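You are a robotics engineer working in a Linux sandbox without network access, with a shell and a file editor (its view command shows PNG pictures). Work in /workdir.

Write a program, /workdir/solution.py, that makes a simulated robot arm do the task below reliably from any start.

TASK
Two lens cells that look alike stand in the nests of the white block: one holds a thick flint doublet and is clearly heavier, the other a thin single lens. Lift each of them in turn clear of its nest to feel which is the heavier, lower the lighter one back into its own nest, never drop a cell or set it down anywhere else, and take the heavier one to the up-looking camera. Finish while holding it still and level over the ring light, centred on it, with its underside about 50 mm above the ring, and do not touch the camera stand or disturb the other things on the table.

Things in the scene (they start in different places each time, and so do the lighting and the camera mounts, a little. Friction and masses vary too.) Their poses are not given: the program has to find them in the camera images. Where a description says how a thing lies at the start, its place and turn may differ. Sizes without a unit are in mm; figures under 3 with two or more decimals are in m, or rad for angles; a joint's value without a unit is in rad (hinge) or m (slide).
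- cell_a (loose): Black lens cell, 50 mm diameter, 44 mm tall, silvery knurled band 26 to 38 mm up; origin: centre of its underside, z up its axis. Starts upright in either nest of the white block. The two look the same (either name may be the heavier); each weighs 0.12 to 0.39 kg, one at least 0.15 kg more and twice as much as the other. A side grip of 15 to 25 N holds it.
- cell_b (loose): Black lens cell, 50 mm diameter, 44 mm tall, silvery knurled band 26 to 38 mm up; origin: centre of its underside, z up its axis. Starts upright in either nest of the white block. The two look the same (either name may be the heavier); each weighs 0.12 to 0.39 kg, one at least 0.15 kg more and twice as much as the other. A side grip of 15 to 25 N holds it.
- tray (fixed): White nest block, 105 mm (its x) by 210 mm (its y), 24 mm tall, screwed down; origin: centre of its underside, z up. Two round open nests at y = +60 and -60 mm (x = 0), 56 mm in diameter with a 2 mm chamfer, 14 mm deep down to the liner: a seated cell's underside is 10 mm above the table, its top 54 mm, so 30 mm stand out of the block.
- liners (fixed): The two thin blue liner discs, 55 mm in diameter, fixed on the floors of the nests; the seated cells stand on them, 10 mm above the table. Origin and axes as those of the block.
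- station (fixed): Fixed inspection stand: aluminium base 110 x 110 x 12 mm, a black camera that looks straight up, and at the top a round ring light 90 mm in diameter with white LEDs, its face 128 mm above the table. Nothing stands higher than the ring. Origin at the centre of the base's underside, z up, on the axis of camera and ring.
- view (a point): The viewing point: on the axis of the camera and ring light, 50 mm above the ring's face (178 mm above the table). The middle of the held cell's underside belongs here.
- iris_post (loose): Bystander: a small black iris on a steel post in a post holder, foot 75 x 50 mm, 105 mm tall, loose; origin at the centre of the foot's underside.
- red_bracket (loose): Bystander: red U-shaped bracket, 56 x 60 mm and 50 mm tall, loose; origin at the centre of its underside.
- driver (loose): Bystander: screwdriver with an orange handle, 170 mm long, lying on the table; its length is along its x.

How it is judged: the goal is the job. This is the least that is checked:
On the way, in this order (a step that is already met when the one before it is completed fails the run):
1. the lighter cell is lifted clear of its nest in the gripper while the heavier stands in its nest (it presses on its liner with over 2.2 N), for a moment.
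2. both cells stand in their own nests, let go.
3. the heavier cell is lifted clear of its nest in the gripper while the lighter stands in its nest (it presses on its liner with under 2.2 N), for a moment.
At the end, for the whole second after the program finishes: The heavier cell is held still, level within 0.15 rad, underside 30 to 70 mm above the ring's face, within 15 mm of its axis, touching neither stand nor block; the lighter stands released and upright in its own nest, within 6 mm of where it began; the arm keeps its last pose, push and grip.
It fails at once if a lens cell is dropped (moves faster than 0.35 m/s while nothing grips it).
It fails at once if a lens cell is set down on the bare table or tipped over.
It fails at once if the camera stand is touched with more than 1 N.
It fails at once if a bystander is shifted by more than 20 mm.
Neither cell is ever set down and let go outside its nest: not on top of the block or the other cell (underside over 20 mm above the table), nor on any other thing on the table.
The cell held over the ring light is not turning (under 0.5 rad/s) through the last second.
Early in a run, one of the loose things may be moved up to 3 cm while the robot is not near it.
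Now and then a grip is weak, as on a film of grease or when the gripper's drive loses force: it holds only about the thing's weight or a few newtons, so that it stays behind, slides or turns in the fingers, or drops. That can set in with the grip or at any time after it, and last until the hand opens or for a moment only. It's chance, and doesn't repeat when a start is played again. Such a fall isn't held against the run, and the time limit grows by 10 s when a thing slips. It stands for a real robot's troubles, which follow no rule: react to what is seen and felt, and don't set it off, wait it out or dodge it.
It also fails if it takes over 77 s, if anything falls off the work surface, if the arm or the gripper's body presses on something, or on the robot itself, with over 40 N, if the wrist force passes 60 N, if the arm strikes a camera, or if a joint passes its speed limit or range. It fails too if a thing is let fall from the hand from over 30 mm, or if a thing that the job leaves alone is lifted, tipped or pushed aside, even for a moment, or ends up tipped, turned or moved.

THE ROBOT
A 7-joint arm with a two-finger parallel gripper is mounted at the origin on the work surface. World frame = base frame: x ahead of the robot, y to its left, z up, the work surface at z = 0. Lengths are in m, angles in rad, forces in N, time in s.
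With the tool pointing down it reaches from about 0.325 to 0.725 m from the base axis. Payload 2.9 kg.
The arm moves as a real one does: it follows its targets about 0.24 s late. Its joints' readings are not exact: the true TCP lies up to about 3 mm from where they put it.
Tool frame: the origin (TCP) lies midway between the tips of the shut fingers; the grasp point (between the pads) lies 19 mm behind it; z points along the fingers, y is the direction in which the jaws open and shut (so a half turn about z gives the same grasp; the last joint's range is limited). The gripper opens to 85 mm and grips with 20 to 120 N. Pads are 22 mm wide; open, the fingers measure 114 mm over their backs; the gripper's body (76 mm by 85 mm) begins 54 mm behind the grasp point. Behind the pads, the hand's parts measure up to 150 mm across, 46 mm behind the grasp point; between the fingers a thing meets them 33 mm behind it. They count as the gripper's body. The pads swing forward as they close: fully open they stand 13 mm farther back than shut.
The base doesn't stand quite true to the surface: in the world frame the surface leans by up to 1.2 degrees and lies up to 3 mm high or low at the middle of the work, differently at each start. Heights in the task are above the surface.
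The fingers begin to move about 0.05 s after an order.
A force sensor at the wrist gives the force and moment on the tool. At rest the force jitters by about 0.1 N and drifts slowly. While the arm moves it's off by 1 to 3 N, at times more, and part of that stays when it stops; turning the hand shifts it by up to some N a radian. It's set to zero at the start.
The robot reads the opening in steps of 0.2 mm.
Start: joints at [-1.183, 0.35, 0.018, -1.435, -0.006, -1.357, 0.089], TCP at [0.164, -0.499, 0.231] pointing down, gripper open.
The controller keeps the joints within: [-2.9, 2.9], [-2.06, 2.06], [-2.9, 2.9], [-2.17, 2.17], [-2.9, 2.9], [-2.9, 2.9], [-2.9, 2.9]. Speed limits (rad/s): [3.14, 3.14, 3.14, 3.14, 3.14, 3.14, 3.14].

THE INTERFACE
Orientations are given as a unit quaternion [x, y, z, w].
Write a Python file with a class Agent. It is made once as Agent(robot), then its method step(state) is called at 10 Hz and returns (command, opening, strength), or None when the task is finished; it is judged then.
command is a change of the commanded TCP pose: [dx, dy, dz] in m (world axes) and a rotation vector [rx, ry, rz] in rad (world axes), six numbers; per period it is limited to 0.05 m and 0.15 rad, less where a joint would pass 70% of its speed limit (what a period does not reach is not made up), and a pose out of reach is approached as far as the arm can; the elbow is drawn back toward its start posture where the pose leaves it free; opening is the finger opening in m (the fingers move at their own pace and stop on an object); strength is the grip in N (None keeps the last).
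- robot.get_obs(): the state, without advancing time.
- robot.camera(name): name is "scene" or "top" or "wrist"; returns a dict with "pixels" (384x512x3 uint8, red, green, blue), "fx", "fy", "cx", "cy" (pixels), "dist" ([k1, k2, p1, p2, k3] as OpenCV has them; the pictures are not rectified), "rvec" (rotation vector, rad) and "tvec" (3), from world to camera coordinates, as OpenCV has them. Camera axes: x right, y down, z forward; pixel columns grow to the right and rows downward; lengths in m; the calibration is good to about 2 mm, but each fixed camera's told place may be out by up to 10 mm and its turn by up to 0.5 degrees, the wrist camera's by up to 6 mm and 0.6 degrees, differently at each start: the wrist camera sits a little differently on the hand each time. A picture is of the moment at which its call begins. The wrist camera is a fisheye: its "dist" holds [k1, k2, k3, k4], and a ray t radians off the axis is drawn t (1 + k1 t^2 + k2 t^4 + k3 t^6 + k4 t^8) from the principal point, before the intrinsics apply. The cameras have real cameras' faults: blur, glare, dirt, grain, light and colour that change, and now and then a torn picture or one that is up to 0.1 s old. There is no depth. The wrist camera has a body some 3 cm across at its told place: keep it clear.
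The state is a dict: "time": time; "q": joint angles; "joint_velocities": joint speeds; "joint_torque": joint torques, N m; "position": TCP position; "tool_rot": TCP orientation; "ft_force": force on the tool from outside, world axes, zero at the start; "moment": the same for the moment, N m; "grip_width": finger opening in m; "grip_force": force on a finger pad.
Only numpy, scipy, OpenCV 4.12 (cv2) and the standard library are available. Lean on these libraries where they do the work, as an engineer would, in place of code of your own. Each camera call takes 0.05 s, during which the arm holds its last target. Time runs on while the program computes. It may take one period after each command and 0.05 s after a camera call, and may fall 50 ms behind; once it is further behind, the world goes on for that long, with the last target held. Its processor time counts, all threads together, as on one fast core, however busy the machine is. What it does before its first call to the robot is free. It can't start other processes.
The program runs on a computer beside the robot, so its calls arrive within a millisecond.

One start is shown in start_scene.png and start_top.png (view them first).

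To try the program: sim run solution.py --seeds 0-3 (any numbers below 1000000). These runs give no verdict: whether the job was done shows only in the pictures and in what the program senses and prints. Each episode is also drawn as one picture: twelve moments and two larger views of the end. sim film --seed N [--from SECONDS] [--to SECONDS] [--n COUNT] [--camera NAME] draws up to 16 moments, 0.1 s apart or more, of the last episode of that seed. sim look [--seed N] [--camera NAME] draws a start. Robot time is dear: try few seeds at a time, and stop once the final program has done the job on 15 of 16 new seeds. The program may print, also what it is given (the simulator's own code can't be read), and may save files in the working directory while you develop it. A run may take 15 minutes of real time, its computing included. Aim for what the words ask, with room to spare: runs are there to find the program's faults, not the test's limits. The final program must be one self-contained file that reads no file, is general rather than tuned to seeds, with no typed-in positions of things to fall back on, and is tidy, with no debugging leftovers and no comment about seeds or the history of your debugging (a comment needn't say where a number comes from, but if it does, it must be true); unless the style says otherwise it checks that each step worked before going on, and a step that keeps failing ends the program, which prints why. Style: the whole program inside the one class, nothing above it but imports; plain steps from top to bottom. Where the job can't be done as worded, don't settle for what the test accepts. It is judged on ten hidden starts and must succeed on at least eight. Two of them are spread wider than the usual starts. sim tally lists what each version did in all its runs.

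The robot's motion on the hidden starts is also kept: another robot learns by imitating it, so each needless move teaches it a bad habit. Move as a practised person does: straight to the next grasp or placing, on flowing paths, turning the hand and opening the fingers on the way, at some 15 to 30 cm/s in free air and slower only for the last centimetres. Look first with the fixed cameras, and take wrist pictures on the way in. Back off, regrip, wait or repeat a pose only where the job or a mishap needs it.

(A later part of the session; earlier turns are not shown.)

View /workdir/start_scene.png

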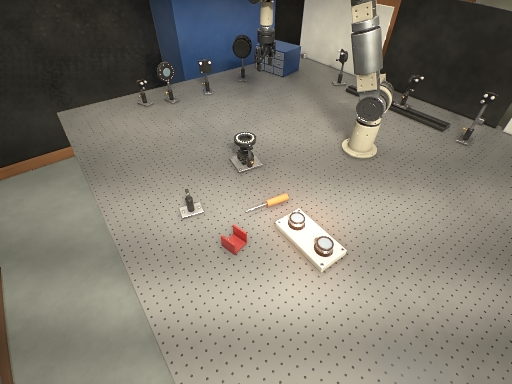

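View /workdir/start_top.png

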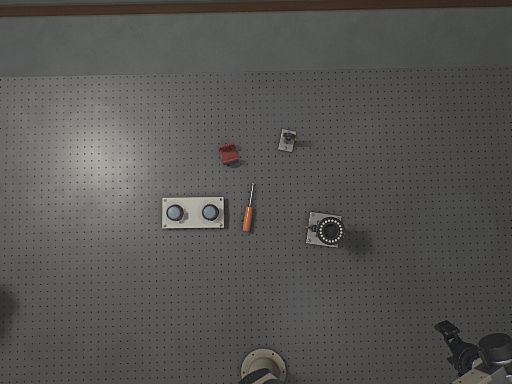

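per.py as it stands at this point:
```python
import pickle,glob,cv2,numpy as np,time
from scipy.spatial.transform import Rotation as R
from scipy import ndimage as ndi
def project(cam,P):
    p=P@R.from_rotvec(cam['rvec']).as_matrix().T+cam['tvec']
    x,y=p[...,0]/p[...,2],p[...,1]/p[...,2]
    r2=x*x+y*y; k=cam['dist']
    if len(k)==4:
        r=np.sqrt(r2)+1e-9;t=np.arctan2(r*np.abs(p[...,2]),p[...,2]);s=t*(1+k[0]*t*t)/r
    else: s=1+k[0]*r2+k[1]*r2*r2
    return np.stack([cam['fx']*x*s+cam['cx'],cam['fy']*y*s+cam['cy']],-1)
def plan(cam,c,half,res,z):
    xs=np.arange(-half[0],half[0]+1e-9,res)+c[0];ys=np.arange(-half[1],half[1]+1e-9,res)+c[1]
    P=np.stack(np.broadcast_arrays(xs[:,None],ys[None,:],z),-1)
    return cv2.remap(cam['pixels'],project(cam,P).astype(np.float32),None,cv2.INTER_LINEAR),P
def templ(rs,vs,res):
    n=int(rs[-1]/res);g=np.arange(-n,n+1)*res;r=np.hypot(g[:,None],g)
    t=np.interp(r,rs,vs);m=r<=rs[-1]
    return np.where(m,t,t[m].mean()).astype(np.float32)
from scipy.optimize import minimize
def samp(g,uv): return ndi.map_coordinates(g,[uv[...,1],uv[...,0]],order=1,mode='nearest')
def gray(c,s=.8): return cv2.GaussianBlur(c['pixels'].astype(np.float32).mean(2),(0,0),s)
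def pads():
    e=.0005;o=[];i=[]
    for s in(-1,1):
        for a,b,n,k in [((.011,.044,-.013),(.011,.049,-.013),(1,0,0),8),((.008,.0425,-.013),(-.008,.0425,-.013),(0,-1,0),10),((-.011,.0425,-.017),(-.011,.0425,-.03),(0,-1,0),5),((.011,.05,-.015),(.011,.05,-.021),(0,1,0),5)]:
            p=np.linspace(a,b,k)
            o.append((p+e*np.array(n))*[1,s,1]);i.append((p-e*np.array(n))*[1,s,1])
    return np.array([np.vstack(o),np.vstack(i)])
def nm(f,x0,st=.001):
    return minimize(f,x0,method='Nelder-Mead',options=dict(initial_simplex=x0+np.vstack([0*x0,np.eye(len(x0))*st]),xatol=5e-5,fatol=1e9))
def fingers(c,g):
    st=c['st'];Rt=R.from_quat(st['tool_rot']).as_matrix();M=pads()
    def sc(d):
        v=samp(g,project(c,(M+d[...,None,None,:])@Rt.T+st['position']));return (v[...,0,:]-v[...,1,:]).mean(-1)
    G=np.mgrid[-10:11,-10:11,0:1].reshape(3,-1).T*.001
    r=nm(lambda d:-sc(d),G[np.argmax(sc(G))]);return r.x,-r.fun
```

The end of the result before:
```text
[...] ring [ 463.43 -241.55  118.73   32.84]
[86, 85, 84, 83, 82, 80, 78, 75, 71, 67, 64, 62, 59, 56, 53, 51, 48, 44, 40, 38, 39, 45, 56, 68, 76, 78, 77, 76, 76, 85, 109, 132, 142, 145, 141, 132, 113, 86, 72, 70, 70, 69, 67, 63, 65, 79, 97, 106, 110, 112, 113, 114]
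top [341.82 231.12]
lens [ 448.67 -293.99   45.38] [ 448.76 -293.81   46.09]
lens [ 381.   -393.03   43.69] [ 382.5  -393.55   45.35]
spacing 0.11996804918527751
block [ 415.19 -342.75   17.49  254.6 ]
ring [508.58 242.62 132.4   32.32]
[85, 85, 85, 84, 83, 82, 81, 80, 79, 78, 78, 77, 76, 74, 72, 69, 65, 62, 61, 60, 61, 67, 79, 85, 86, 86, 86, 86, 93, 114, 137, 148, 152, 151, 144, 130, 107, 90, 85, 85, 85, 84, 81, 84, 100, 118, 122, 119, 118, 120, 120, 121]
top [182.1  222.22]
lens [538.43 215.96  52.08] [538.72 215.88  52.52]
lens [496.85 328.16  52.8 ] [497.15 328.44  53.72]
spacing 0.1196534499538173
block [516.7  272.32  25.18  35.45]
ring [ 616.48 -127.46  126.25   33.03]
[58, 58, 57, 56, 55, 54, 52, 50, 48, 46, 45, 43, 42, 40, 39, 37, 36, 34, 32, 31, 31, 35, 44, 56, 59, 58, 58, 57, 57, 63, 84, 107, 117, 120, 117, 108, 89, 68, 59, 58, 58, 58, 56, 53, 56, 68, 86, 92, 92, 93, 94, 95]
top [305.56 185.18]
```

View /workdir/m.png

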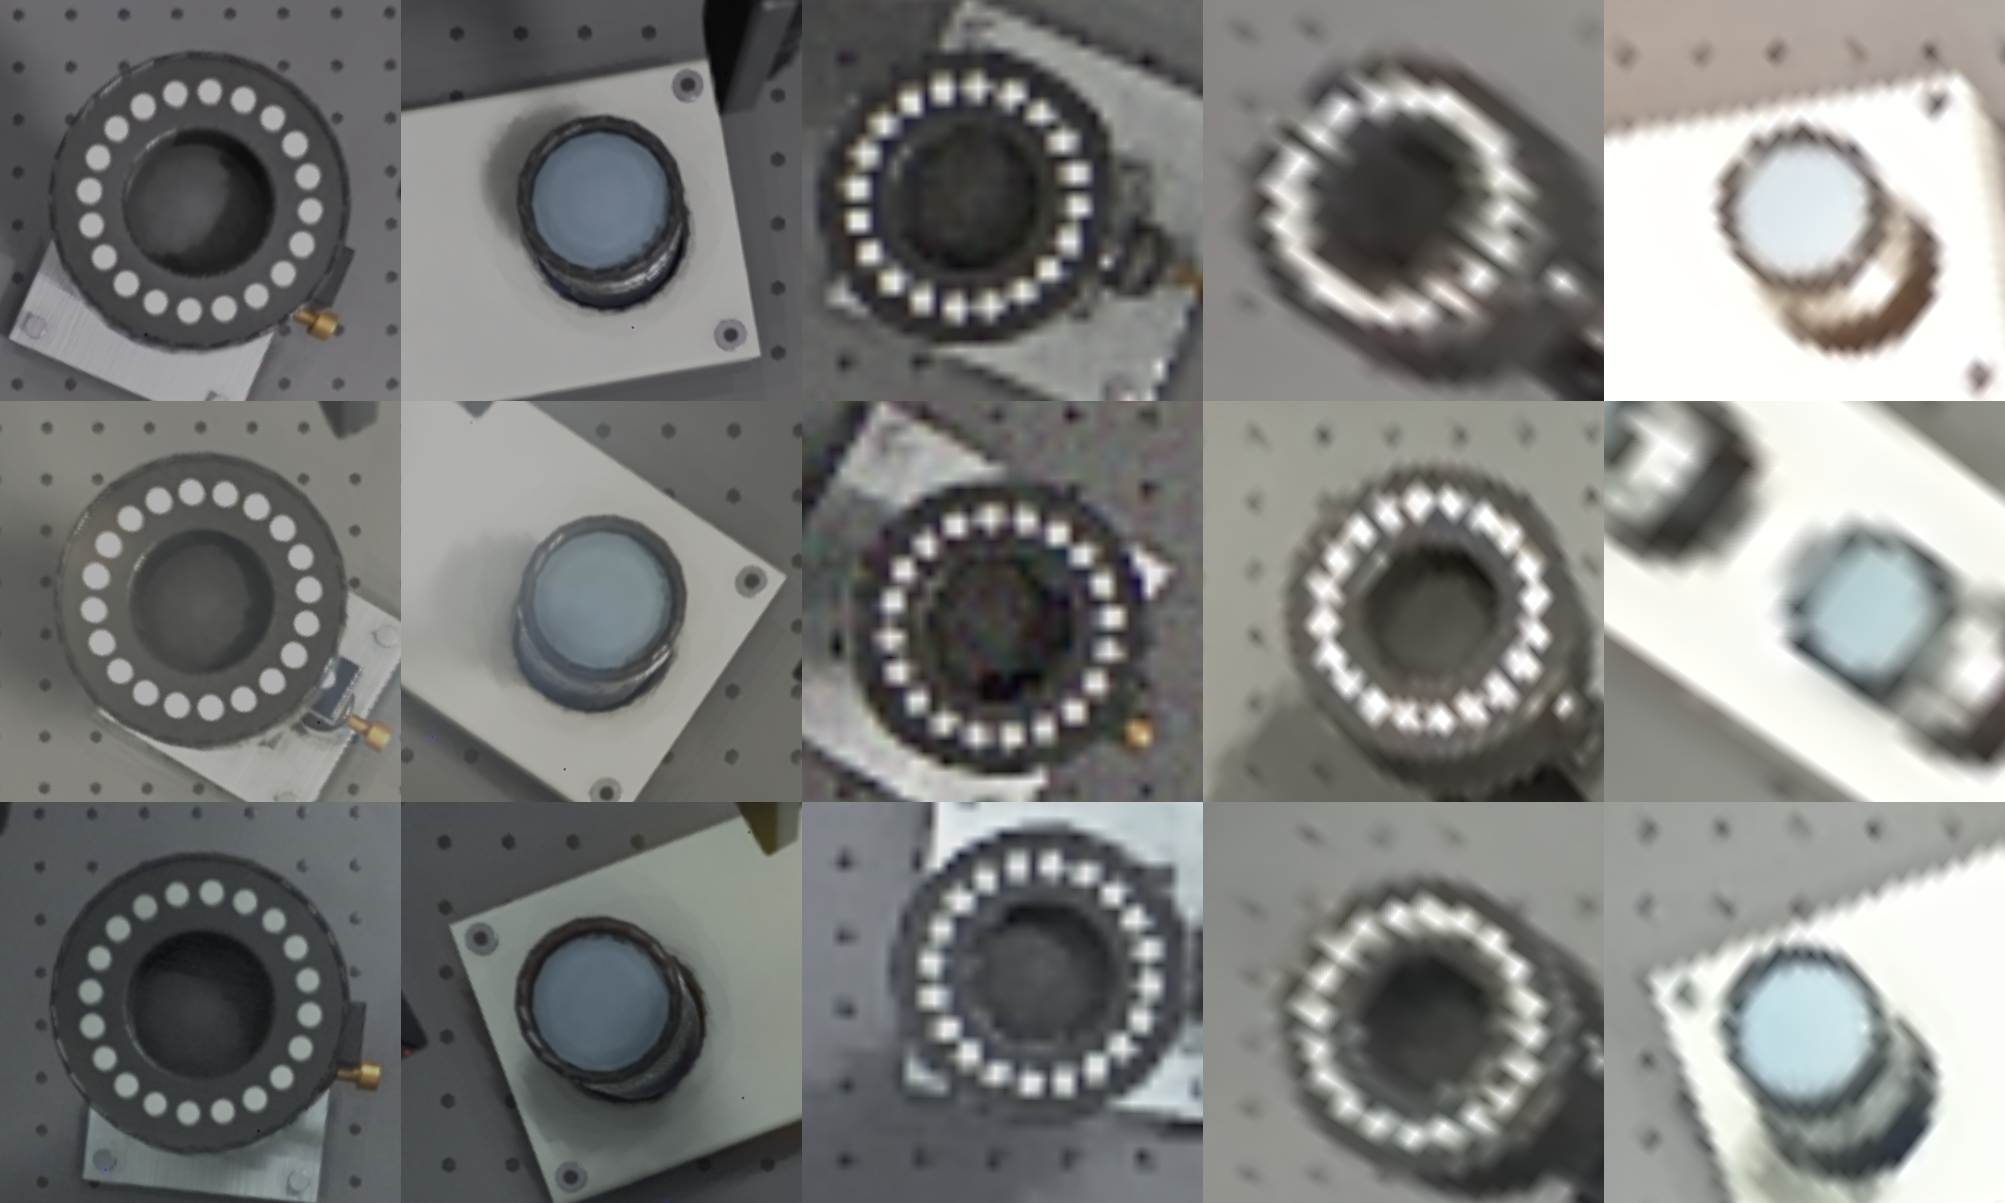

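```bash
cd /workdir; cat > solution.py <<'E'
import itertools
from types import SimpleNamespace

import cv2
import numpy as np
from scipy import ndimage, optimize
from scipy.interpolate import BSpline
from scipy.spatial.transform import Rotation


class Agent:
    """Weighs two lens cells in the hand and holds the heavier over the ring light.

    A cell is located by the centre of its lens, the stand by the centre of its LEDs.
    Steps that take time are generators which yield one command per period.
    """

    LENS_RADIUS = 0.0202
    LENS_HEIGHT = 0.0413      # edge of the lens above the cell's underside
    NEST_FLOOR = 0.010
    NEST_SPACING = 0.120
    LED_RADIUS = 0.033
    RING_HEIGHT = 0.128
    VIEW_GAP = 0.050          # the cell's underside above the ring
    GRIP_DEPTH = 0.023        # TCP below the lens in a grasp
    LIFT = 0.028              # twice the depth of a nest
    CRUISE_HEIGHT = 0.210
    OPEN = 0.085
    STRENGTH = 25.0
    TRIES = 3
    UP = np.array([0.0, 0.0, 1.0])

    # Brightness against radius, as seen from above.
    LENS = ([0, 0.019, 0.0215, 0.024], [1, 1, 0, 0])
    LENS_ON_BLOCK = ([0, 0.018, 0.021, 0.025, 0.029, 0.038], [0.6, 0.6, 0, 0, 1, 1])
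    RING = ([0, 0.028, 0.032, 0.034, 0.038, 0.043], [0, 0, 1, 1, 0, 0])

    def __init__(self, robot):
        cv2.setNumThreads(1)
        self.robot = robot
        self.job = self.do_job()
        self.opening = self.OPEN
        self.mount_fits = []
        self.mount_shift = np.zeros(3)
        self.lens_edges = self.circle_edges([self.LENS_RADIUS - 0.0007], [self.LENS_RADIUS + 0.0007])
        self.ring_edges = self.circle_edges(self.LED_RADIUS + np.array([-0.0015, 0.0015]),
                                            self.LED_RADIUS + np.array([-0.0040, 0.0040]))

    def step(self, state):
        self.state = state
        try:
            return next(self.job, None)
        except RuntimeError as why:
            print(f"Giving up: {why}")
            return None

    # ------------------------------------------------------------------ the job

    def do_job(self):
        self.target = np.array(self.state["position"])
        self.turn = Rotation.from_quat(self.state["tool_rot"])

        # 1. Find the cells and the ring light with the fixed cameras.
        yield from self.survey()
        first, second = self.cells

        # 2. Weigh the nearer cell and put it back.
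        first_weight = yield from self.weigh(first)
        yield from self.put_back(first)

        # 3. Weigh the other one.
        second_weight = yield from self.weigh(second)
        print(f"The cells weigh {first_weight:.2f} N and {second_weight:.2f} N.")

        # 4. If that is the lighter, put it back and take the first again.
        heavier = second
        if first_weight > second_weight:
            yield from self.put_back(second)
            heavier = first
            yield from self.grasp(heavier)

        # 5. Hold the heavier cell over the ring light.
        yield from self.present(heavier)

    def survey(self):
        for name in ("top", "top", "top", "scene", "top", "scene"):
            view = self.picture(name)
            cells = self.find_cells(view)
            ring = None if cells is None else self.find_ring(view, cells)
            if ring is not None:
                break
            yield self.command()
        else:
            raise RuntimeError("the fixed cameras do not show both cells and the ring light")
        cells = sorted(cells, key=lambda place: np.linalg.norm(place - self.target))
        self.cells = [SimpleNamespace(place=place, surveyed=place, fixes=[]) for place in cells]
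        self.ring = SimpleNamespace(place=ring, surveyed=ring, fixes=[])
        self.grasp_yaw = self.clearest_yaw(view, cells)

    def grasp(self, cell):
        start = self.target.copy()
        far = np.linalg.norm((cell.place - start)[:2]) > 1.5 * self.NEST_SPACING or start[2] > 0.15

        def route():
            goal = cell.place - self.GRIP_DEPTH * self.UP
            if far:
                return [start, np.r_[goal[:2], self.CRUISE_HEIGHT], goal + 0.06 * self.UP, goal]
            return [start, start + 0.055 * self.UP, goal + 0.055 * self.UP, goal]

        yield from self.glide(route, self.grasp_yaw, self.watch_cells)
        yield from self.settle(0.003)
        self.opening = 0.0
        unloaded = []
        for _ in range(12):
            if self.state["grip_width"] > 0.06:
                unloaded.append(self.state["ft_force"][2])
            yield self.command()
            if self.state["grip_force"] > 0.6 * self.STRENGTH:
                break
        self.tare = np.mean(unloaded)
        self.seat = self.target.copy()
        print("grasp", cell.place.round(4), len(cell.fixes), self.mount_shift.round(4), self.state["grip_width"])

    def weigh(self, cell):
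        yield from self.grasp(cell)
        print("held", self.held_lens())
        yield from self.glide(lambda: [self.seat, self.seat + self.LIFT * self.UP])
        yield from self.settle(0.002)
        loads = []
        for _ in range(5):
            yield self.command()
            loads.append(self.load())
        print("held", self.held_lens(), np.round(loads, 2))
        return np.mean(loads)

    def put_back(self, cell):
        start = self.target.copy()
        yield from self.glide(lambda: [start, self.seat])
        yield from self.settle(0.001)
        print("seated", self.load())
        self.opening = self.OPEN
        for _ in range(10):
            yield self.command()
            if self.state["grip_width"] > 0.06:
                break

    def present(self, cell):
        start = self.target.copy()
        self.ring.place = self.ring.surveyed + np.mean([c.place - c.surveyed for c in self.cells], axis=0)

        def route():
            goal = self.ring.place + (self.VIEW_GAP + self.LENS_HEIGHT - self.GRIP_DEPTH) * self.UP
            top = np.r_[start[:2], goal[2]]
            return [start, top, top + 0.4 * (goal - top), goal]

        def watch():
            view = self.picture("wrist")
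            self.track(view, self.ring, self.RING, self.ring_edges)

        print("ring prior", self.ring.place.round(4))
        yield from self.glide(route, np.arctan2(self.ring.place[1], self.ring.place[0]), watch)
        yield from self.settle(0.002)
        print("ring", self.ring.place.round(4), len(self.ring.fixes), self.held_lens(), self.load())

    def load(self):
        return self.tare - self.state["ft_force"][2]

    # ------------------------------------------------------------------ motion

    def command(self, position=None, turn=None):
        """Move the commanded pose toward the given one, within the limits of a period."""
        move = np.zeros(3) if position is None else position - self.target
        spin = np.zeros(3) if turn is None else (turn * self.turn.inv()).as_rotvec()
        move = move * 0.048 / max(np.linalg.norm(move), 0.048)
        spin = spin * 0.14 / max(np.linalg.norm(spin), 0.14)
        self.target = self.target + move
        self.turn = Rotation.from_rotvec(spin) * self.turn
        return np.r_[move, spin], self.opening, self.STRENGTH

    def glide(self, route, yaw=None, watch=None, top_speed=0.28):
        """Follow the spline with control points route(), which may shift as watch() sees more.

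        Returns False if watch() broke the move off by returning true.
        """
        count = len(route())
        degree = min(2, count - 1)
        knots = np.r_[[0] * degree, np.linspace(0, 1, count - degree + 1), [1] * degree]
        blend = BSpline(knots, np.eye(count), degree)
        shares = np.linspace(0, 1, 200)
        lengths = np.r_[0, np.linalg.norm(np.diff(blend(shares) @ route(), axis=0), axis=1).cumsum()]
        first_turn = self.turn
        last_turn = first_turn if yaw is None else Rotation.from_euler("xz", [np.pi, yaw])
        spin = (last_turn * first_turn.inv()).as_rotvec()
        done = speed = 0.0
        while done < lengths[-1]:
            period = 0.1 + self.robot.get_obs()["time"] * -1
            if watch and watch():
                return False
            period += self.robot.get_obs()["time"]
            speed = min(speed + 0.6 * period, top_speed, np.sqrt(0.03 ** 2 + 0.5 * (lengths[-1] - done)))
            done += speed * period
            turned = np.sin(np.pi / 2 * min(1.0, done / (0.85 * lengths[-1]))) ** 2
            yield self.command(blend(np.interp(done, lengths, shares)) @ route(),
                               Rotation.from_rotvec(turned * spin) * first_turn)
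        return True

    def settle(self, tolerance):
        """Let the arm catch up with its target."""
        for _ in range(10):
            error = self.target - self.state["position"]
            if abs(error[2]) < tolerance and np.linalg.norm(error) < 0.003:
                return
            yield self.command()

    # ------------------------------------------------------------------ pictures

    def picture(self, name):
        state = self.robot.get_obs()
        view = SimpleNamespace(**self.robot.camera(name))
        view.grey = cv2.GaussianBlur(view.pixels.astype(np.float32).mean(axis=2), (0, 0), 0.7)
        view.axes = Rotation.from_rotvec(view.rvec).as_matrix()
        view.centre = -view.axes.T @ view.tvec
        view.tcp = np.array(state["position"])
        view.tool = Rotation.from_quat(state["tool_rot"]).as_matrix()
        if name == "wrist":
            if len(self.mount_fits) < 7 and state["grip_width"] > 0.084:
                self.mount_fits.append(self.fit_mount(view, state["grip_width"]))
                self.mount_shift = np.median(self.mount_fits, axis=0)
            view.centre = view.centre + view.tool @ self.mount_shift
        return view

    @staticmethod
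    def project(view, points):
        """Pixel columns and rows of world points, for an array of any shape."""
        x, y, z = np.moveaxis((points - view.centre) @ view.axes.T, -1, 0)
        radius = np.hypot(x, y) + 1e-9
        if len(view.dist) == 4:
            t, terms = np.arctan2(radius, z), view.dist
        else:
            t, terms = radius / z, np.take(view.dist, [0, 1, 4])
        scale = t * np.polyval(np.r_[terms[::-1], 1], t * t) / radius
        return view.fx * x * scale + view.cx, view.fy * y * scale + view.cy

    def sample(self, view, points):
        columns, rows = self.project(view, points)
        return ndimage.map_coordinates(view.grey, [rows, columns], order=1, mode="nearest")

    @staticmethod
    def level_grid(centre, half_x, half_y, pitch):
        x, y = np.meshgrid(np.arange(-half_x, half_x, pitch), np.arange(-half_y, half_y, pitch), indexing="ij")
        return np.dstack([x, y, 0 * x]) + centre

    def match(self, view, pattern, centre, half_x, half_y, pitch):
        """Places on a level plane that look like a round pattern: (score, place), best first."""
        radii, shades = pattern
        reach = int(radii[-1] / pitch)
        radius = np.hypot(*np.mgrid[-reach:reach + 1, -reach:reach + 1]) * pitch
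        grid = self.level_grid(centre, half_x + radii[-1], half_y + radii[-1], pitch)
        plan = cv2.remap(view.grey, *np.float32(self.project(view, grid)), cv2.INTER_LINEAR)
        scores = cv2.matchTemplate(plan, np.float32(np.interp(radius, radii, shades)), cv2.TM_CCOEFF_NORMED,
                                   mask=np.float32(radius <= radii[-1]))
        scores[~(np.abs(scores) <= 1)] = 0
        peaks = np.argwhere((scores == ndimage.maximum_filter(scores, reach)) & (scores > 0.3))
        found = [(scores[i, j], grid[i + reach, j + reach]) for i, j in peaks]
        return sorted(found, key=lambda hit: -hit[0])[:8]

    @staticmethod
    def circle_edges(bright_radii, dark_radii):
        """Points on the bright side and on the dark side of circular edges."""
        angles = np.linspace(0, 2 * np.pi, 90, endpoint=False)
        circle = np.c_[np.cos(angles), np.sin(angles), 0 * angles]
        return np.array([np.vstack([r * circle for r in radii]) for radii in (bright_radii, dark_radii)])

    def contrast(self, view, edges, places):
        shades = self.sample(view, edges + places[..., None, None, :])
        return (shades[..., 0, :] - shades[..., 1, :]).mean(axis=-1)

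    def fit_edges(self, view, edges, guess):
        """The place near the guess at which a model's edges lie best on the picture's."""
        ray = (guess - view.centre) / np.linalg.norm(guess - view.centre)
        simplex = guess + np.array([[0, 0, 0], [0.001, 0, 0], [0, 0.001, 0], 0.004 * ray])
        return optimize.minimize(lambda place: -self.contrast(view, edges, place), guess, method="Nelder-Mead",
                                 options=dict(initial_simplex=simplex, xatol=1e-4, fatol=1, maxfev=120)).x

    def fit_mount(self, view, width):
        """How far the wrist camera sits from its told place, judged by the outline of the open pads."""
        inner, outer, tip = width / 2, width / 2 + 0.0075, -0.013
        outline = [((0.011, inner + 0.0015, tip), (0.011, outer - 0.001, tip), (1, 0, 0), 8),
                   ((0.008, inner, tip), (-0.008, inner, tip), (0, -1, 0), 10),
                   ((-0.011, inner, tip - 0.004), (-0.011, inner, tip - 0.017), (0, -1, 0), 5),
                   ((0.011, outer, tip - 0.002), (0.011, outer, tip - 0.008), (0, 1, 0), 5)]
        edges = np.array([np.vstack([(np.linspace(a, b, count) + offset * np.array(outward)) * [1, side, 1]
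                                     for a, b, outward, count in outline for side in (-1, 1)])
                          for offset in (0.0005, -0.0005)]) @ view.tool.T
        guesses = self.level_grid(view.tcp, 0.011, 0.011, 0.001).reshape(-1, 3)
        seen = self.fit_edges(view, edges, guesses[self.contrast(view, edges, guesses).argmax()])
        return view.tool.T @ (view.tcp - seen)

    # ------------------------------------------------------------------ finding things

    def search_table(self, view, pattern, height):
        return self.match(view, pattern, [0.42, 0, height], 0.36, 0.66, 0.0025)

    def find_cells(self, view):
        hits = self.search_table(view, self.LENS_ON_BLOCK, self.NEST_FLOOR + self.LENS_HEIGHT)
        pairs = [(min(a[0], b[0]), [a[1], b[1]]) for a, b in itertools.combinations(hits, 2)
                 if abs(np.linalg.norm(a[1] - b[1]) - self.NEST_SPACING) < 0.012]
        score, cells = max(pairs, key=lambda pair: pair[0], default=(0, None))
        return cells if score > 0.5 else None

    def find_ring(self, view, cells):
        for score, place in self.search_table(view, self.RING, self.RING_HEIGHT):
            if score > 0.5 and np.linalg.norm((place - cells)[:, :2], axis=1).min() > 0.08:
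                return place
        return None

    def clearest_yaw(self, view, cells):
        """The yaw nearest to the wrist's natural one at which the open hand is over nothing but block and table."""
        middle = np.mean(cells, axis=0)
        along = (cells[1] - cells[0]) / np.linalg.norm(cells[1] - cells[0])
        grid = self.level_grid(middle, 0.2, 0.2, 0.003)
        plan = cv2.medianBlur(np.uint8(self.sample(view, grid)), 3)
        table = cv2.medianBlur(plan, 101)
        clutter = cv2.morphologyEx(plan, cv2.MORPH_GRADIENT, np.ones((3, 3))) > 0.2 * table
        clutter &= (np.abs((grid - middle) @ along) > 0.122) | (np.abs((grid - middle) @ np.cross(self.UP, along)) > 0.069)
        offsets = np.vstack([grid[clutter] - cell for cell in cells])
        natural = np.arctan2(middle[1], middle[0])

        def cost(yaw):
            x, y, _ = np.abs(Rotation.from_euler("z", -yaw).apply(offsets).T)
            return np.count_nonzero((x < 0.035) & (y < 0.095)) + 25 * abs(yaw - natural)

        return min(natural + np.linspace(-1, 1, 11), key=cost)

    def watch_cells(self):
        view = self.picture("wrist")
        for cell in self.cells:
            self.track(view, cell, self.LENS, self.lens_edges)

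    def track(self, view, thing, pattern, edges):
        """Look for a thing near its supposed place in a wrist picture, and fuse all its sightings."""
        column, row = self.project(view, thing.place)
        if not (50 < column < 460 and 40 < row < 290 and np.linalg.norm(thing.place - view.centre) < 0.38):
            return
        hits = self.match(view, pattern, thing.place, 0.03, 0.03, 0.001)
        if not hits or hits[0][0] < 0.55:
            return
        place = self.fit_edges(view, edges, hits[0][1])
        distance = np.linalg.norm(place - view.centre)
        along = np.outer(place - view.centre, place - view.centre) / distance ** 2
        weight = (np.eye(3) - 0.75 * along) / (0.02 * distance ** 2)
        thing.fixes.append((place, weight))
        if len(thing.fixes) >= 3:
            places, weights = map(np.array, zip(*thing.fixes[-12:]))
            thing.place = optimize.least_squares(lambda p: np.einsum("nij,nj->ni", weights, p - places).ravel(),
                                                 np.median(places, axis=0), loss="cauchy", x_scale=0.001).x

    def held_lens(self):
        """Where the held cell's lens is, from the TCP in tool axes, or None if it is not seen."""
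        view = self.picture("wrist")
        hits = self.match(view, self.LENS, view.tcp + self.GRIP_DEPTH * self.UP, 0.02, 0.02, 0.001)
        if not hits or hits[0][0] < 0.55:
            return None
        return view.tool.T @ (self.fit_edges(view, self.lens_edges, hits[0][1]) - view.tcp)
E
cat > t1.py <<'E'
import pickle,glob,cv2,numpy as np,time
from solution import Agent
np.set_printoptions(precision=3,suppress=True,linewidth=200)
class Rb:
    def get_obs(s): return s.c['st']
    def camera(s,n): return {k:v for k,v in s.c.items() if k not in('st','name')}
G=[pickle.load(open(f,'rb')) for f in sorted(glob.glob('d/g*'))];d=G[0]
cams=[dict(d['top'],st=d['st'],pixels=cv2.imread(f'pics/look_{i}.png')[:,:,::-1].copy()) for i in range(1,61)]
cams+=[dict(g[n],st=g['st']) for g in G for n in('top','scene','scene2')]
out=[]
for i,c in enumerate(cams):
    r=Rb();r.c=c;a=Agent(r);t=time.process_time();v=a.picture('top')
    cells=a.find_cells(v);ring=a.find_ring(v,cells) if cells else None
    yaw=a.clearest_yaw(v,cells) if cells else 0;t=time.process_time()-t
    print(i+4,np.array([h[0] for h in a.search_table(v,a.LENS_ON_BLOCK,.051)][:4]),np.array([h[0] for h in a.search_table(v,a.RING,.128)][:3]),np.ravel(cells),ring,round(t,2))
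    if i<60:
        im=c['pixels'].copy()
        for p in cells:
            u=np.array([np.cos(yaw),np.sin(yaw),0]);w=np.cross([0,0,1],u)
            q=np.array(a.project(v,p+np.array([u*.02+w*.075,u*.02-w*.075,-u*.02-w*.075,-u*.02+w*.075]))).T
            cv2.polylines(im,[q.round().astype(np.int32)],True,(0,255,0))
        cv2.circle(im,tuple(int(round(x)) for x in a.project(v,ring)),2,(255,0,0),-1)
        out.append(im[110:290,110:410])
cv2.imwrite('m.png',np.vstack([np.hstack(out[i:i+6]) for i in range(0,60,6)])[:,:,::-1])
E
python3 t1.py
```

View /workdir/m.png

```text
4 [0.811 0.738 0.701 0.528] [0.871 0.401 0.381] [ 0.495 -0.216  0.051  0.462 -0.331  0.051] [0.61  0.177 0.128] 0.29
5 [0.754 0.643 0.547 0.506] [0.865 0.355 0.321] [0.332 0.264 0.051 0.362 0.382 0.051] [ 0.567 -0.168  0.128] 0.29
6 [0.798 0.786 0.728 0.499] [0.857 0.442 0.389] [ 0.612 -0.168  0.051  0.552 -0.271  0.051] [0.605 0.324 0.128] 0.28
7 [0.755 0.74  0.702 0.499] [0.85  0.383 0.377] [0.382 0.197 0.051 0.407 0.314 0.051] [ 0.62  -0.221  0.128] 0.28
8 [0.816 0.749 0.714 0.551] [0.85  0.36  0.345] [ 0.482 -0.023  0.051  0.515 -0.138  0.051] [0.547 0.179 0.128] 0.28
9 [0.769 0.696 0.625 0.515] [0.827 0.331 0.326] [0.59  0.167 0.051 0.587 0.284 0.051] [ 0.587 -0.193  0.128] 0.27
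10 [0.761 0.76  0.724 0.525] [0.85  0.413 0.408] [ 0.657 -0.256  0.051  0.58  -0.341  0.051] [0.525 0.224 0.128] 0.27
11 [0.801 0.727 0.662 0.478] [0.837 0.403 0.345] [ 0.575 -0.216  0.051  0.477 -0.286  0.051] [0.382 0.364 0.128] 0.27
12 [0.786 0.736 0.725 0.484] [0.855 0.377 0.377] [0.502 0.204 0.051 0.535 0.322 0.051] [ 0.502 -0.058  0.128] 0.28
13 [0.729 0.652 0.65  0.505] [0.86  0.368 0.338] [0.462 0.422 0.051 0.492 0.307 0.051] [ 0.59  -0.111  0.128] 0.27
14 [0.713 0.66  0.631 0.441] [0.875 0.339 0.318] [0.64  0.322 0.051 0.55  0.402 0.051] [ 0.52  -0.168  0.128] 0.3
15 [0.773 0.744 0.729 0.481] [0.84  0.396 0.371] [ 0.667 -0.118  0.051  0.602 -0.216  0.051] [0.497 0.067 0.128] 0.34
16 [0.767 0.763 0.728 0.524] [0.828 0.369 0.35 ] [0.39  0.207 0.051 0.387 0.324 0.051] [ 0.412 -0.111  0.128] 0.28
17 [0.734 0.709 0.661 0.56 ] [0.868 0.338 0.324] [ 0.59  -0.173  0.051  0.595 -0.291  0.051] [0.445 0.124 0.128] 0.28
18 [0.774 0.743 0.73  0.529] [0.829 0.355 0.354] [0.437 0.072 0.051 0.532 0.139 0.051] [ 0.575 -0.261  0.128] 0.28
19 [0.773 0.73  0.662 0.489] [0.835 0.365 0.363] [0.347 0.282 0.051 0.41  0.382 0.051] [ 0.56  -0.166  0.128] 0.28
20 [0.834 0.832 0.757 0.556] [0.86  0.376 0.363] [0.452 0.037 0.051 0.49  0.149 0.051] [ 0.625 -0.238  0.128] 0.36
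21 [0.752 0.744 0.738 0.456] [0.857 0.371 0.36 ] [ 0.422 -0.201  0.051  0.432 -0.083  0.051] [0.59  0.237 0.128] 0.37
22 [0.713 0.679 0.58  0.487] [0.848 0.332 0.322] [0.465 0.247 0.051 0.407 0.354 0.051] [ 0.62  -0.141  0.128] 0.37
23 [0.793 0.788 0.764 0.456] [0.878 0.386 0.334] [ 0.582 -0.171  0.051  0.632 -0.063  0.051] [0.455 0.247 0.128] 0.29
24 [0.737 0.71  0.649 0.527] [0.879 0.34  0.337] [0.475 0.259 0.051 0.422 0.369 0.051] [ 0.447 -0.268  0.128] 0.36
25 [0.734 0.694 0.574 0.516] [0.859 0.33  0.302] [ 0.56  -0.281  0.051  0.497 -0.378  0.051] [0.56  0.152 0.128] 0.27
26 [0.874 0.816 0.749 0.524] [0.879 0.433 0.359] [ 0.487 -0.221  0.051  0.435 -0.116  0.051] [0.502 0.289 0.128] 0.27
27 [0.817 0.739 0.731 0.566] [0.876 0.368 0.359] [0.47  0.107 0.051 0.542 0.199 0.051] [ 0.64  -0.123  0.128] 0.27
28 [0.817 0.741 0.719 0.485] [0.889 0.365 0.338] [ 0.45  -0.076  0.051  0.432 -0.193  0.051] [0.537 0.284 0.128] 0.27
29 [0.786 0.724 0.709 0.515] [0.876 0.364 0.361] [ 0.48  -0.131  0.051  0.49  -0.251  0.051] [0.392 0.084 0.128] 0.27
30 [0.791 0.755 0.696 0.489] [0.859 0.351 0.322] [ 0.537 -0.053  0.051  0.57  -0.168  0.051] [0.637 0.214 0.128] 0.27
31 [0.768 0.749 0.637 0.527] [0.84  0.348 0.326] [0.45  0.262 0.051 0.395 0.369 0.051] [ 0.485 -0.256  0.128] 0.28
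32 [0.712 0.667 0.551 0.515] [0.842 0.341 0.319] [0.657 0.182 0.051 0.645 0.304 0.051] [ 0.537 -0.253  0.128] 0.28
33 [0.753 0.726 0.621 0.52 ] [0.819 0.323] [0.572 0.187 0.051 0.582 0.309 0.051] [ 0.427 -0.313  0.128] 0.28
34 [0.833 0.742 0.733 0.483] [0.828 0.356 0.333] [ 0.542 -0.018  0.051  0.597 -0.121  0.051] [0.405 0.137 0.128] 0.28
35 [0.776 0.717 0.709 0.5  ] [0.86  0.345 0.322] [0.565 0.047 0.051 0.53  0.162 0.051] [ 0.407 -0.191  0.128] 0.28
36 [0.768 0.738 0.727 0.472] [0.848 0.391 0.375] [ 0.47  -0.128  0.051  0.46  -0.248  0.051] [0.525 0.307 0.128] 0.28
37 [0.748 0.649 0.529 0.476] [0.838 0.307] [0.52  0.222 0.051 0.455 0.322 0.051] [ 0.502 -0.138  0.128] 0.29
38 [0.721 0.62  0.512 0.487] [0.873 0.351 0.33 ] [ 0.605 -0.283  0.051  0.582 -0.401  0.051] [0.48  0.107 0.128] 0.29
39 [0.801 0.788 0.759 0.478] [0.815 0.347 0.321] [0.582 0.122 0.051 0.66  0.214 0.051] [ 0.637 -0.131  0.128] 0.29
40 [0.819 0.763 0.761 0.499] [0.876 0.365 0.362] [0.445 0.102 0.051 0.507 0.202 0.051] [ 0.57  -0.281  0.128] 0.29
41 [0.714 0.711 0.671 0.477] [0.834 0.337 0.328] [ 0.655 -0.058  0.051  0.675 -0.176  0.051] [0.577 0.319 0.128] 0.29
42 [0.715 0.66  0.585 0.5  ] [0.851 0.34  0.326] [ 0.475 -0.246  0.051  0.502 -0.361  0.051] [0.435 0.337 0.128] 0.29
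43 [0.746 0.726 0.691 0.516] [0.823 0.345 0.332] [ 0.527 -0.101  0.051  0.572 -0.213  0.051] [0.427 0.164 0.128] 0.29
44 [0.773 0.742 0.735 0.483] [0.875 0.379 0.357] [ 0.53  -0.166  0.051  0.62  -0.241  0.051] [0.405 0.307 0.128] 0.29
45 [0.752 0.742 0.661 0.503] [0.832 0.357 0.354] [ 0.56  -0.081  0.051  0.605 -0.191  0.051] [0.502 0.214 0.128] 0.29
46 [0.797 0.736 0.709 0.595] [0.84  0.4   0.366] [ 0.582 -0.238  0.051  0.6   -0.353  0.051] [0.502 0.089 0.128] 0.28
47 [0.729 0.702 0.635 0.619] [0.851 0.4   0.371] [ 0.57  -0.226  0.051  0.542 -0.341  0.051] [0.462 0.094 0.128] 0.29
48 [0.763 0.717 0.636 0.529] [0.823 0.355 0.352] [ 0.537 -0.221  0.051  0.542 -0.338  0.051] [0.657 0.277 0.128] 0.28
49 [0.77  0.736 0.736 0.484] [0.854 0.39  0.339] [ 0.487 -0.148  0.051  0.55  -0.251  0.051] [0.507 0.089 0.128] 0.28
50 [0.724 0.658 0.599 0.527] [0.837 0.345 0.335] [ 0.457 -0.133  0.051  0.51  -0.243  0.051] [0.447 0.244 0.128] 0.28
51 [0.749 0.71  0.694 0.549] [0.861 0.337 0.336] [0.4   0.142 0.051 0.472 0.234 0.051] [ 0.565 -0.123  0.128] 0.28
52 [0.81  0.76  0.728 0.518] [0.861 0.367 0.353] [0.48  0.197 0.051 0.547 0.297 0.051] [ 0.497 -0.153  0.128] 0.28
53 [0.771 0.747 0.681 0.538] [0.822 0.377 0.354] [0.585 0.254 0.051 0.512 0.349 0.051] [ 0.585 -0.158  0.128] 0.29
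54 [0.758 0.749 0.71  0.503] [0.859 0.346 0.344] [0.497 0.112 0.051 0.46  0.224 0.051] [ 0.432 -0.288  0.128] 0.28
55 [0.76  0.747 0.688 0.539] [0.855 0.367 0.356] [0.427 0.229 0.051 0.467 0.339 0.051] [ 0.652 -0.088  0.128] 0.28
56 [0.741 0.736 0.681 0.539] [0.792 0.374 0.343] [ 0.575 -0.153  0.051  0.63  -0.258  0.051] [0.512 0.214 0.128] 0.29
57 [0.81  0.743 0.72  0.532] [0.88  0.383 0.378] [ 0.57  -0.098  0.051  0.572 -0.216  0.051] [0.42  0.129 0.128] 0.28
58 [0.804 0.743 0.73  0.505] [0.894 0.378 0.378] [0.612 0.172 0.051 0.612 0.289 0.051] [ 0.525 -0.258  0.128] 0.29
59 [0.736 0.714 0.656 0.507] [0.874 0.343 0.342] [0.515 0.212 0.051 0.5   0.334 0.051] [ 0.512 -0.258  0.128] 0.29
60 [0.83  0.8   0.763 0.504] [0.864 0.363 0.359] [0.515 0.089 0.051 0.457 0.192 0.051] [ 0.475 -0.166  0.128] 0.29
61 [0.736 0.706 0.658 0.504] [0.888 0.359 0.327] [0.557 0.257 0.051 0.562 0.374 0.051] [ 0.577 -0.261  0.128] 0.28
62 [0.752 0.705 0.676 0.514] [0.813 0.353 0.329] [0.452 0.312 0.051 0.417 0.197 0.051] [ 0.64  -0.196  0.128] 0.28
63 [0.779 0.761 0.696 0.572] [0.824 0.369 0.365] [0.42  0.054 0.051 0.472 0.162 0.051] [ 0.575 -0.078  0.128] 0.28
64 [0.817 0.758 0.738 0.512] [0.875 0.373 0.355] [0.59  0.047 0.051 0.57  0.164 0.051] [ 0.462 -0.251  0.128] 0.28
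65 [0.711 0.63  0.623 0.491] [0.715 0.343 0.327] [0.61  0.077 0.051 0.592 0.189 0.051] [ 0.472 -0.231  0.128] 0.28
66 [0.711 0.632 0.621 0.493] [0.715 0.343 0.325] [0.61  0.077 0.051 0.592 0.189 0.051] [ 0.472 -0.231  0.128] 0.28
67 [0.734 0.705 0.608 0.57 ] [0.858 0.362 0.36 ] [ 0.457 -0.288  0.051  0.392 -0.383  0.051] [0.517 0.242 0.128] 0.28
68 [0.724 0.679 0.674 0.666] [0.78  0.391 0.374] [ 0.415 -0.331  0.051  0.475 -0.238  0.051] [0.507 0.249 0.128] 0.28
69 [0.724 0.679 0.675 0.666] [0.78  0.39  0.373] [ 0.415 -0.331  0.051  0.475 -0.238  0.051] [0.507 0.249 0.128] 0.28
70 [0.756 0.725 0.688 0.523] [0.849 0.349 0.346] [0.532 0.222 0.051 0.49  0.334 0.051] [ 0.607 -0.116  0.128] 0.29
71 [0.692 0.564 0.561 0.511] [0.759 0.414 0.41 ] [0.567 0.227 0.051 0.525 0.334 0.051] [ 0.625 -0.121  0.128] 0.3
72 [0.693 0.564 0.562 0.498] [0.763 0.418 0.41 ] [0.525 0.334 0.051 0.567 0.227 0.051] [ 0.625 -0.121  0.128] 0.34
73 [0.787 0.77  0.718 0.527] [0.833 0.398 0.364] [ 0.475 -0.096  0.051  0.44  -0.208  0.051] [0.672 0.187 0.128] 0.29
74 [0.734 0.704 0.625 0.619] [0.814 0.394 0.337] [ 0.475 -0.081  0.051  0.442 -0.191  0.051] [0.652 0.179 0.128] 0.29
75 [0.736 0.725 0.62  0.616] [0.815 0.375 0.353] [ 0.475 -0.081  0.051  0.442 -0.191  0.051] [0.652 0.179 0.128] 0.29
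```

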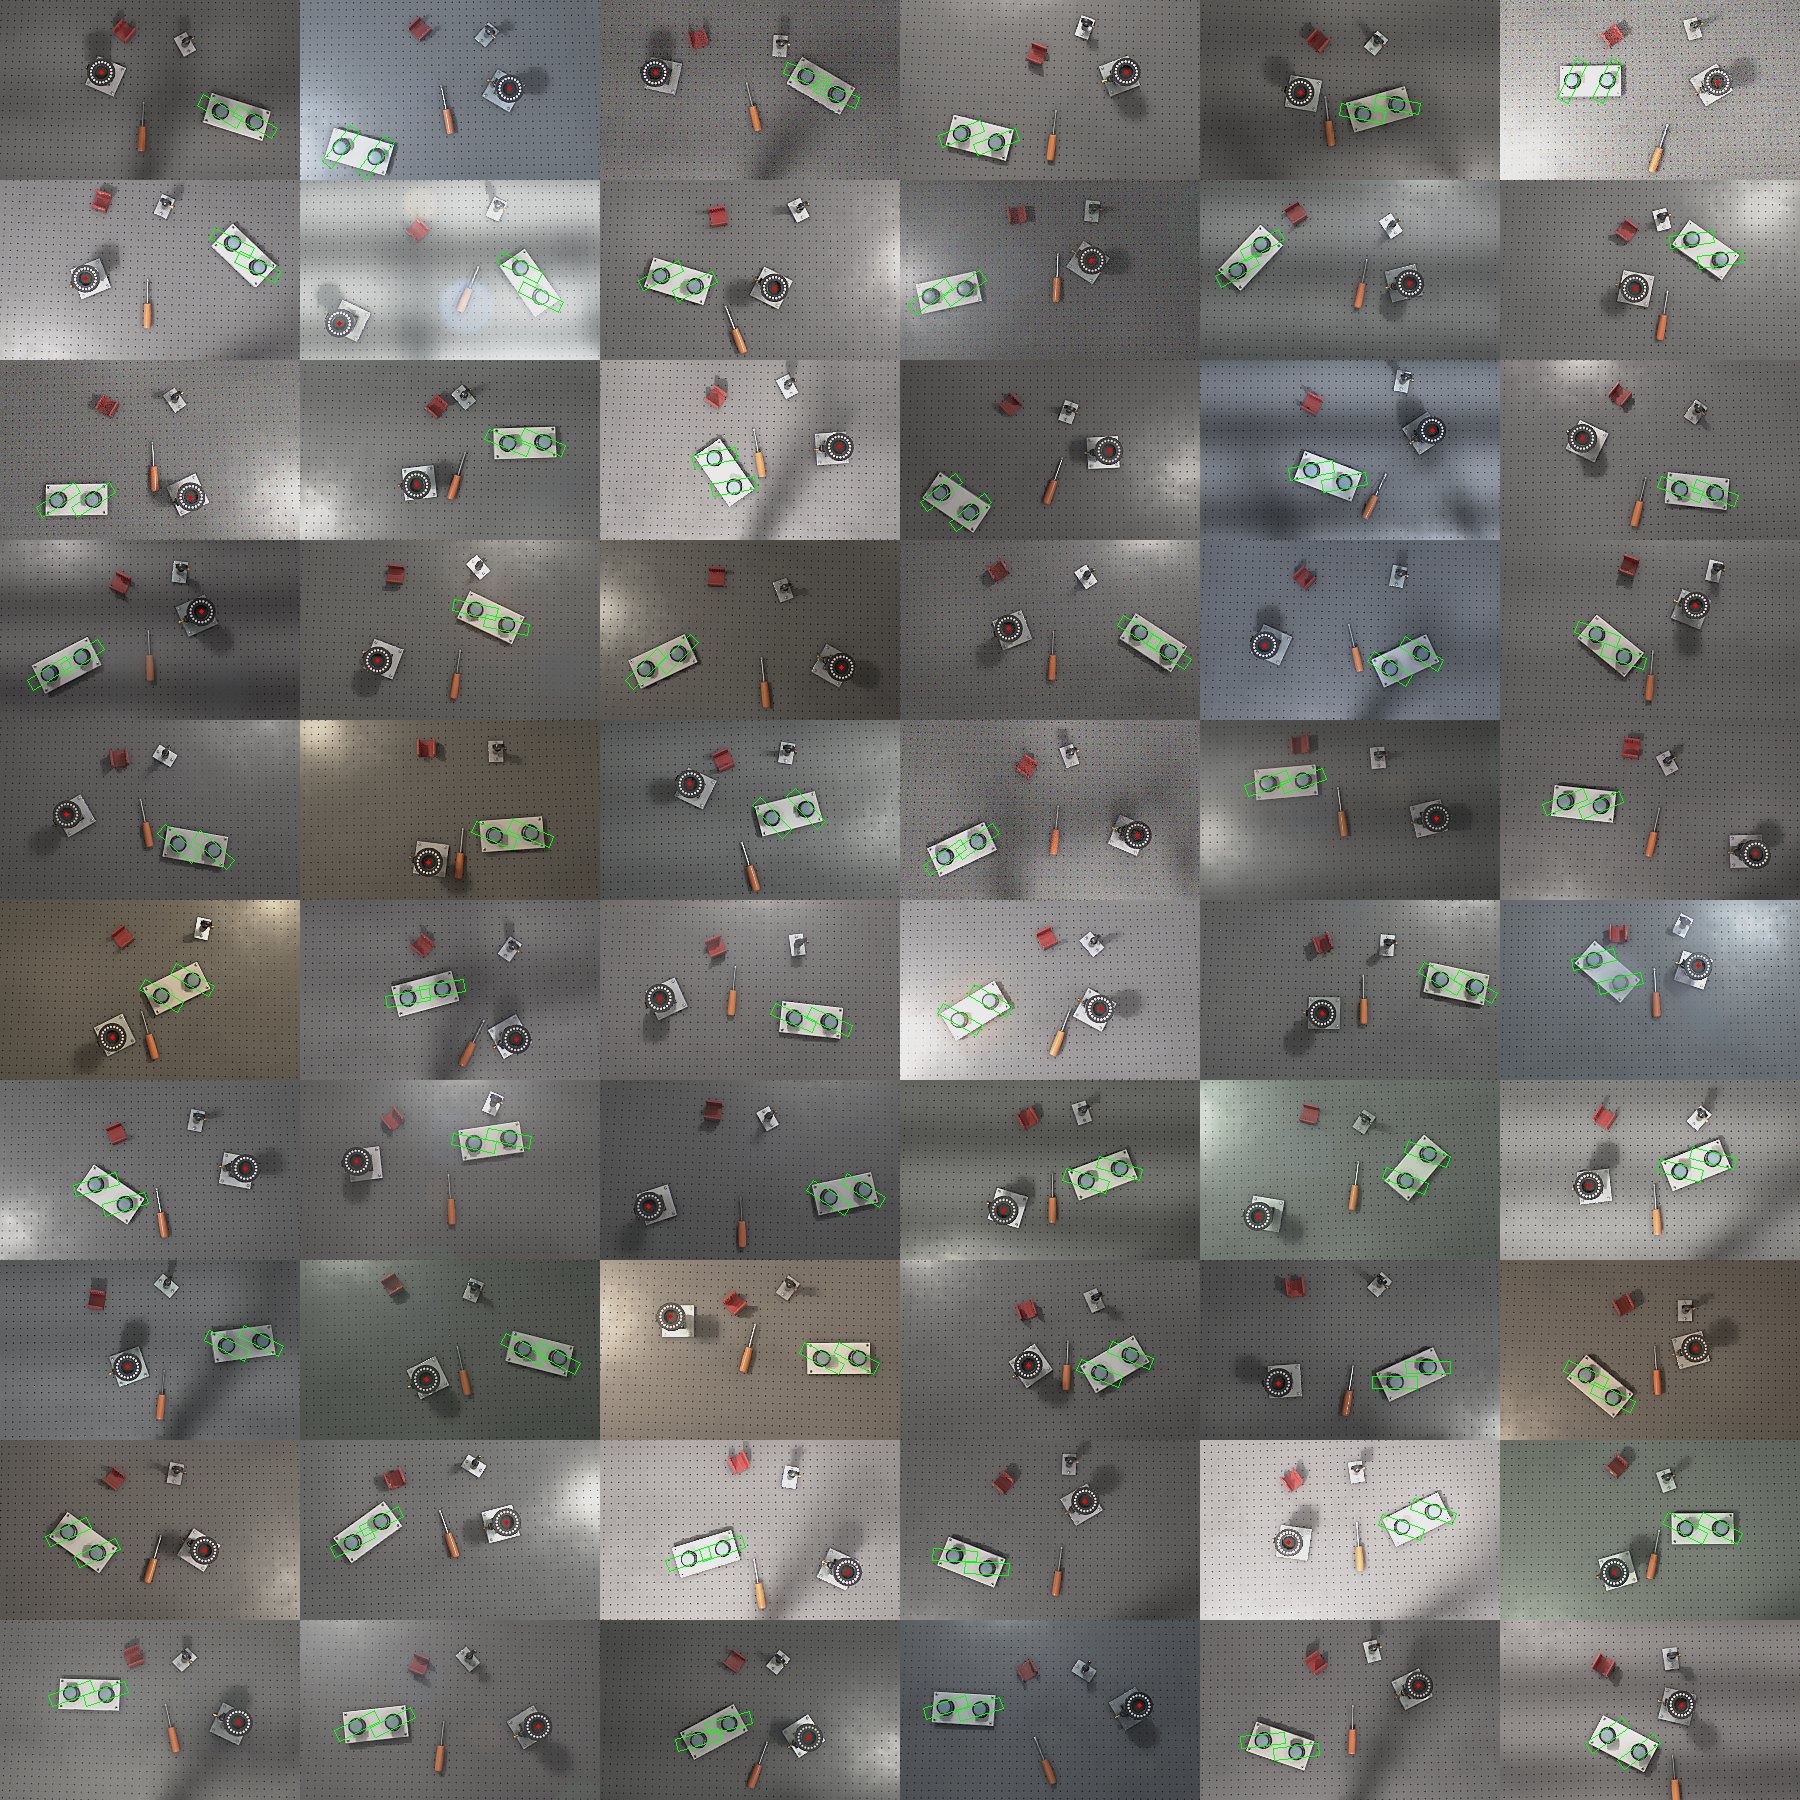

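```bash
cd /workdir; cat > devtail.py <<'E'

import pickle, time as _t
Base = Agent
class Spy:
    def __init__(s, r): s.r=r; s.pics=[]
    def get_obs(s): return s.r.get_obs()
    def camera(s, n):
        st=s.r.get_obs(); c=s.r.camera(n); s.pics.append(dict(c,st=st,name=n)); return c
class Agent(Base):
    def __init__(s, robot):
        super().__init__(Spy(robot)); s.log=[]
    def step(s, st):
        o=super().step(st)
        g=s.job; names=[]
        while g is not None and getattr(g,'gi_frame',None): names.append(g.gi_code.co_name); g=g.gi_yieldfrom
        s.log.append(dict(st,cmd=s.target.copy(),op=s.opening,ph='/'.join(names[1:])))
        if o is None:
            n='/workdir/d/r_%d.pkl'%(int(_t.time()*1000)%10**8); print(n)
            pickle.dump((s.log,s.robot.pics),open(n,'wb'))
        return o
E
cat > show.py <<'E'
import pickle,sys,numpy as np
np.set_printoptions(precision=1,suppress=True,linewidth=200,floatmode='fixed')
log,pics=pickle.load(open(sys.argv[1],'rb'))
a,b=(float(x) for x in sys.argv[2:4]) if len(sys.argv)>2 else (0,99)
for l in log:
    if a<=l['time']<=b: print('%.2f'%l['time'],l['position']*1000,(l['cmd']-l['position'])*1000,l['ft_force'],l['moment']*1000,'%.1f %.1f'%(l['grip_width']*1000,l['grip_force']),l['ph'])
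E
cat solution.py devtail.py > dev.py; sim run dev.py --seeds 1-2
```

```text
seed 1: ran (15.67 s, 0.33 s of it while the program computed)
  peaks (forces smoothed over 0.04 s; joint_speed as a share of its limit): {'wrist_N': 40.75, 'joint_speed': 0.29}
  printed:
    grasp [0.5386 0.2161 0.0524] 8 [0.0038 0.0033 0.0011] 0.048917999999999996
    held [ 0.00122728 -0.00015866 -0.02307236]
    held [ 0.00108991 -0.00012549 -0.02279696] [1.49 1.46 1.34 1.58 1.29]
    seated -24.261565916095517
    grasp [0.4977 0.3274 0.0537] 10 [0.0038 0.0033 0.0011] 0.048917999999999996
    held [-7.16507495e-05  7.82150358e-05 -2.17802666e-02]
    held [-5.71117933e-05  4.62688247e-05 -2.17596174e-02] [3.71 3.87 3.83 3.85 3.92]
    The cells weigh 1.43 N and 3.84 N.
    ring prior [ 0.6137 -0.1227  0.1297]
    ring [ 0.6169 -0.1274  0.1278] 4 [ 2.17649180e-05 -1.27089303e-04 -2.18631553e-02] 3.6267080979565436
    /workdir/d/r_18684461.pkl
seed 2: ran (21.57 s, 0.27 s of it while the program computed)
  peaks (forces smoothed over 0.04 s; joint_speed as a share of its limit): {'wrist_N': 55.65, 'joint_speed': 0.27}
  printed:
    grasp [ 0.3823 -0.394   0.0449] 9 [ 0.0061 -0.0015 -0.0005] 0.048917999999999996
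    held [ 0.00256844 -0.00032564 -0.01899987]
    held [ 0.00260203 -0.00025228 -0.01890602] [3.98 3.97 3.76 3.66 3.7 ]
    seated -53.48065001503075
    grasp [ 0.4489 -0.2959  0.0464] 10 [ 0.0061 -0.0015 -0.0005] 0.048917999999999996
    held [ 0.00248095 -0.00034467 -0.01963504]
    held [ 1.64720730e-03  6.37918548e-05 -1.63162494e-02] [1.32 1.38 1.41 1.28 1.27]
    The cells weigh 3.81 N and 1.33 N.
    seated -52.38736588083727
    grasp [ 0.3806 -0.3911  0.0442] 20 [ 0.0061 -0.0015 -0.0005] 0.048917999999999996
    ring prior [0.5072 0.2339 0.1222]
    ring [0.509  0.2426 0.132 ] 4 [ 3.69935844e-03  4.02841128e-05 -1.94981416e-02] 4.093172586421923
    /workdir/d/r_18693606.pkl
seed 1 drawn, picture: /workdir/pics/film_9_1.png
seed 2 drawn, picture: /workdir/pics/film_9_2.png
2 run
```

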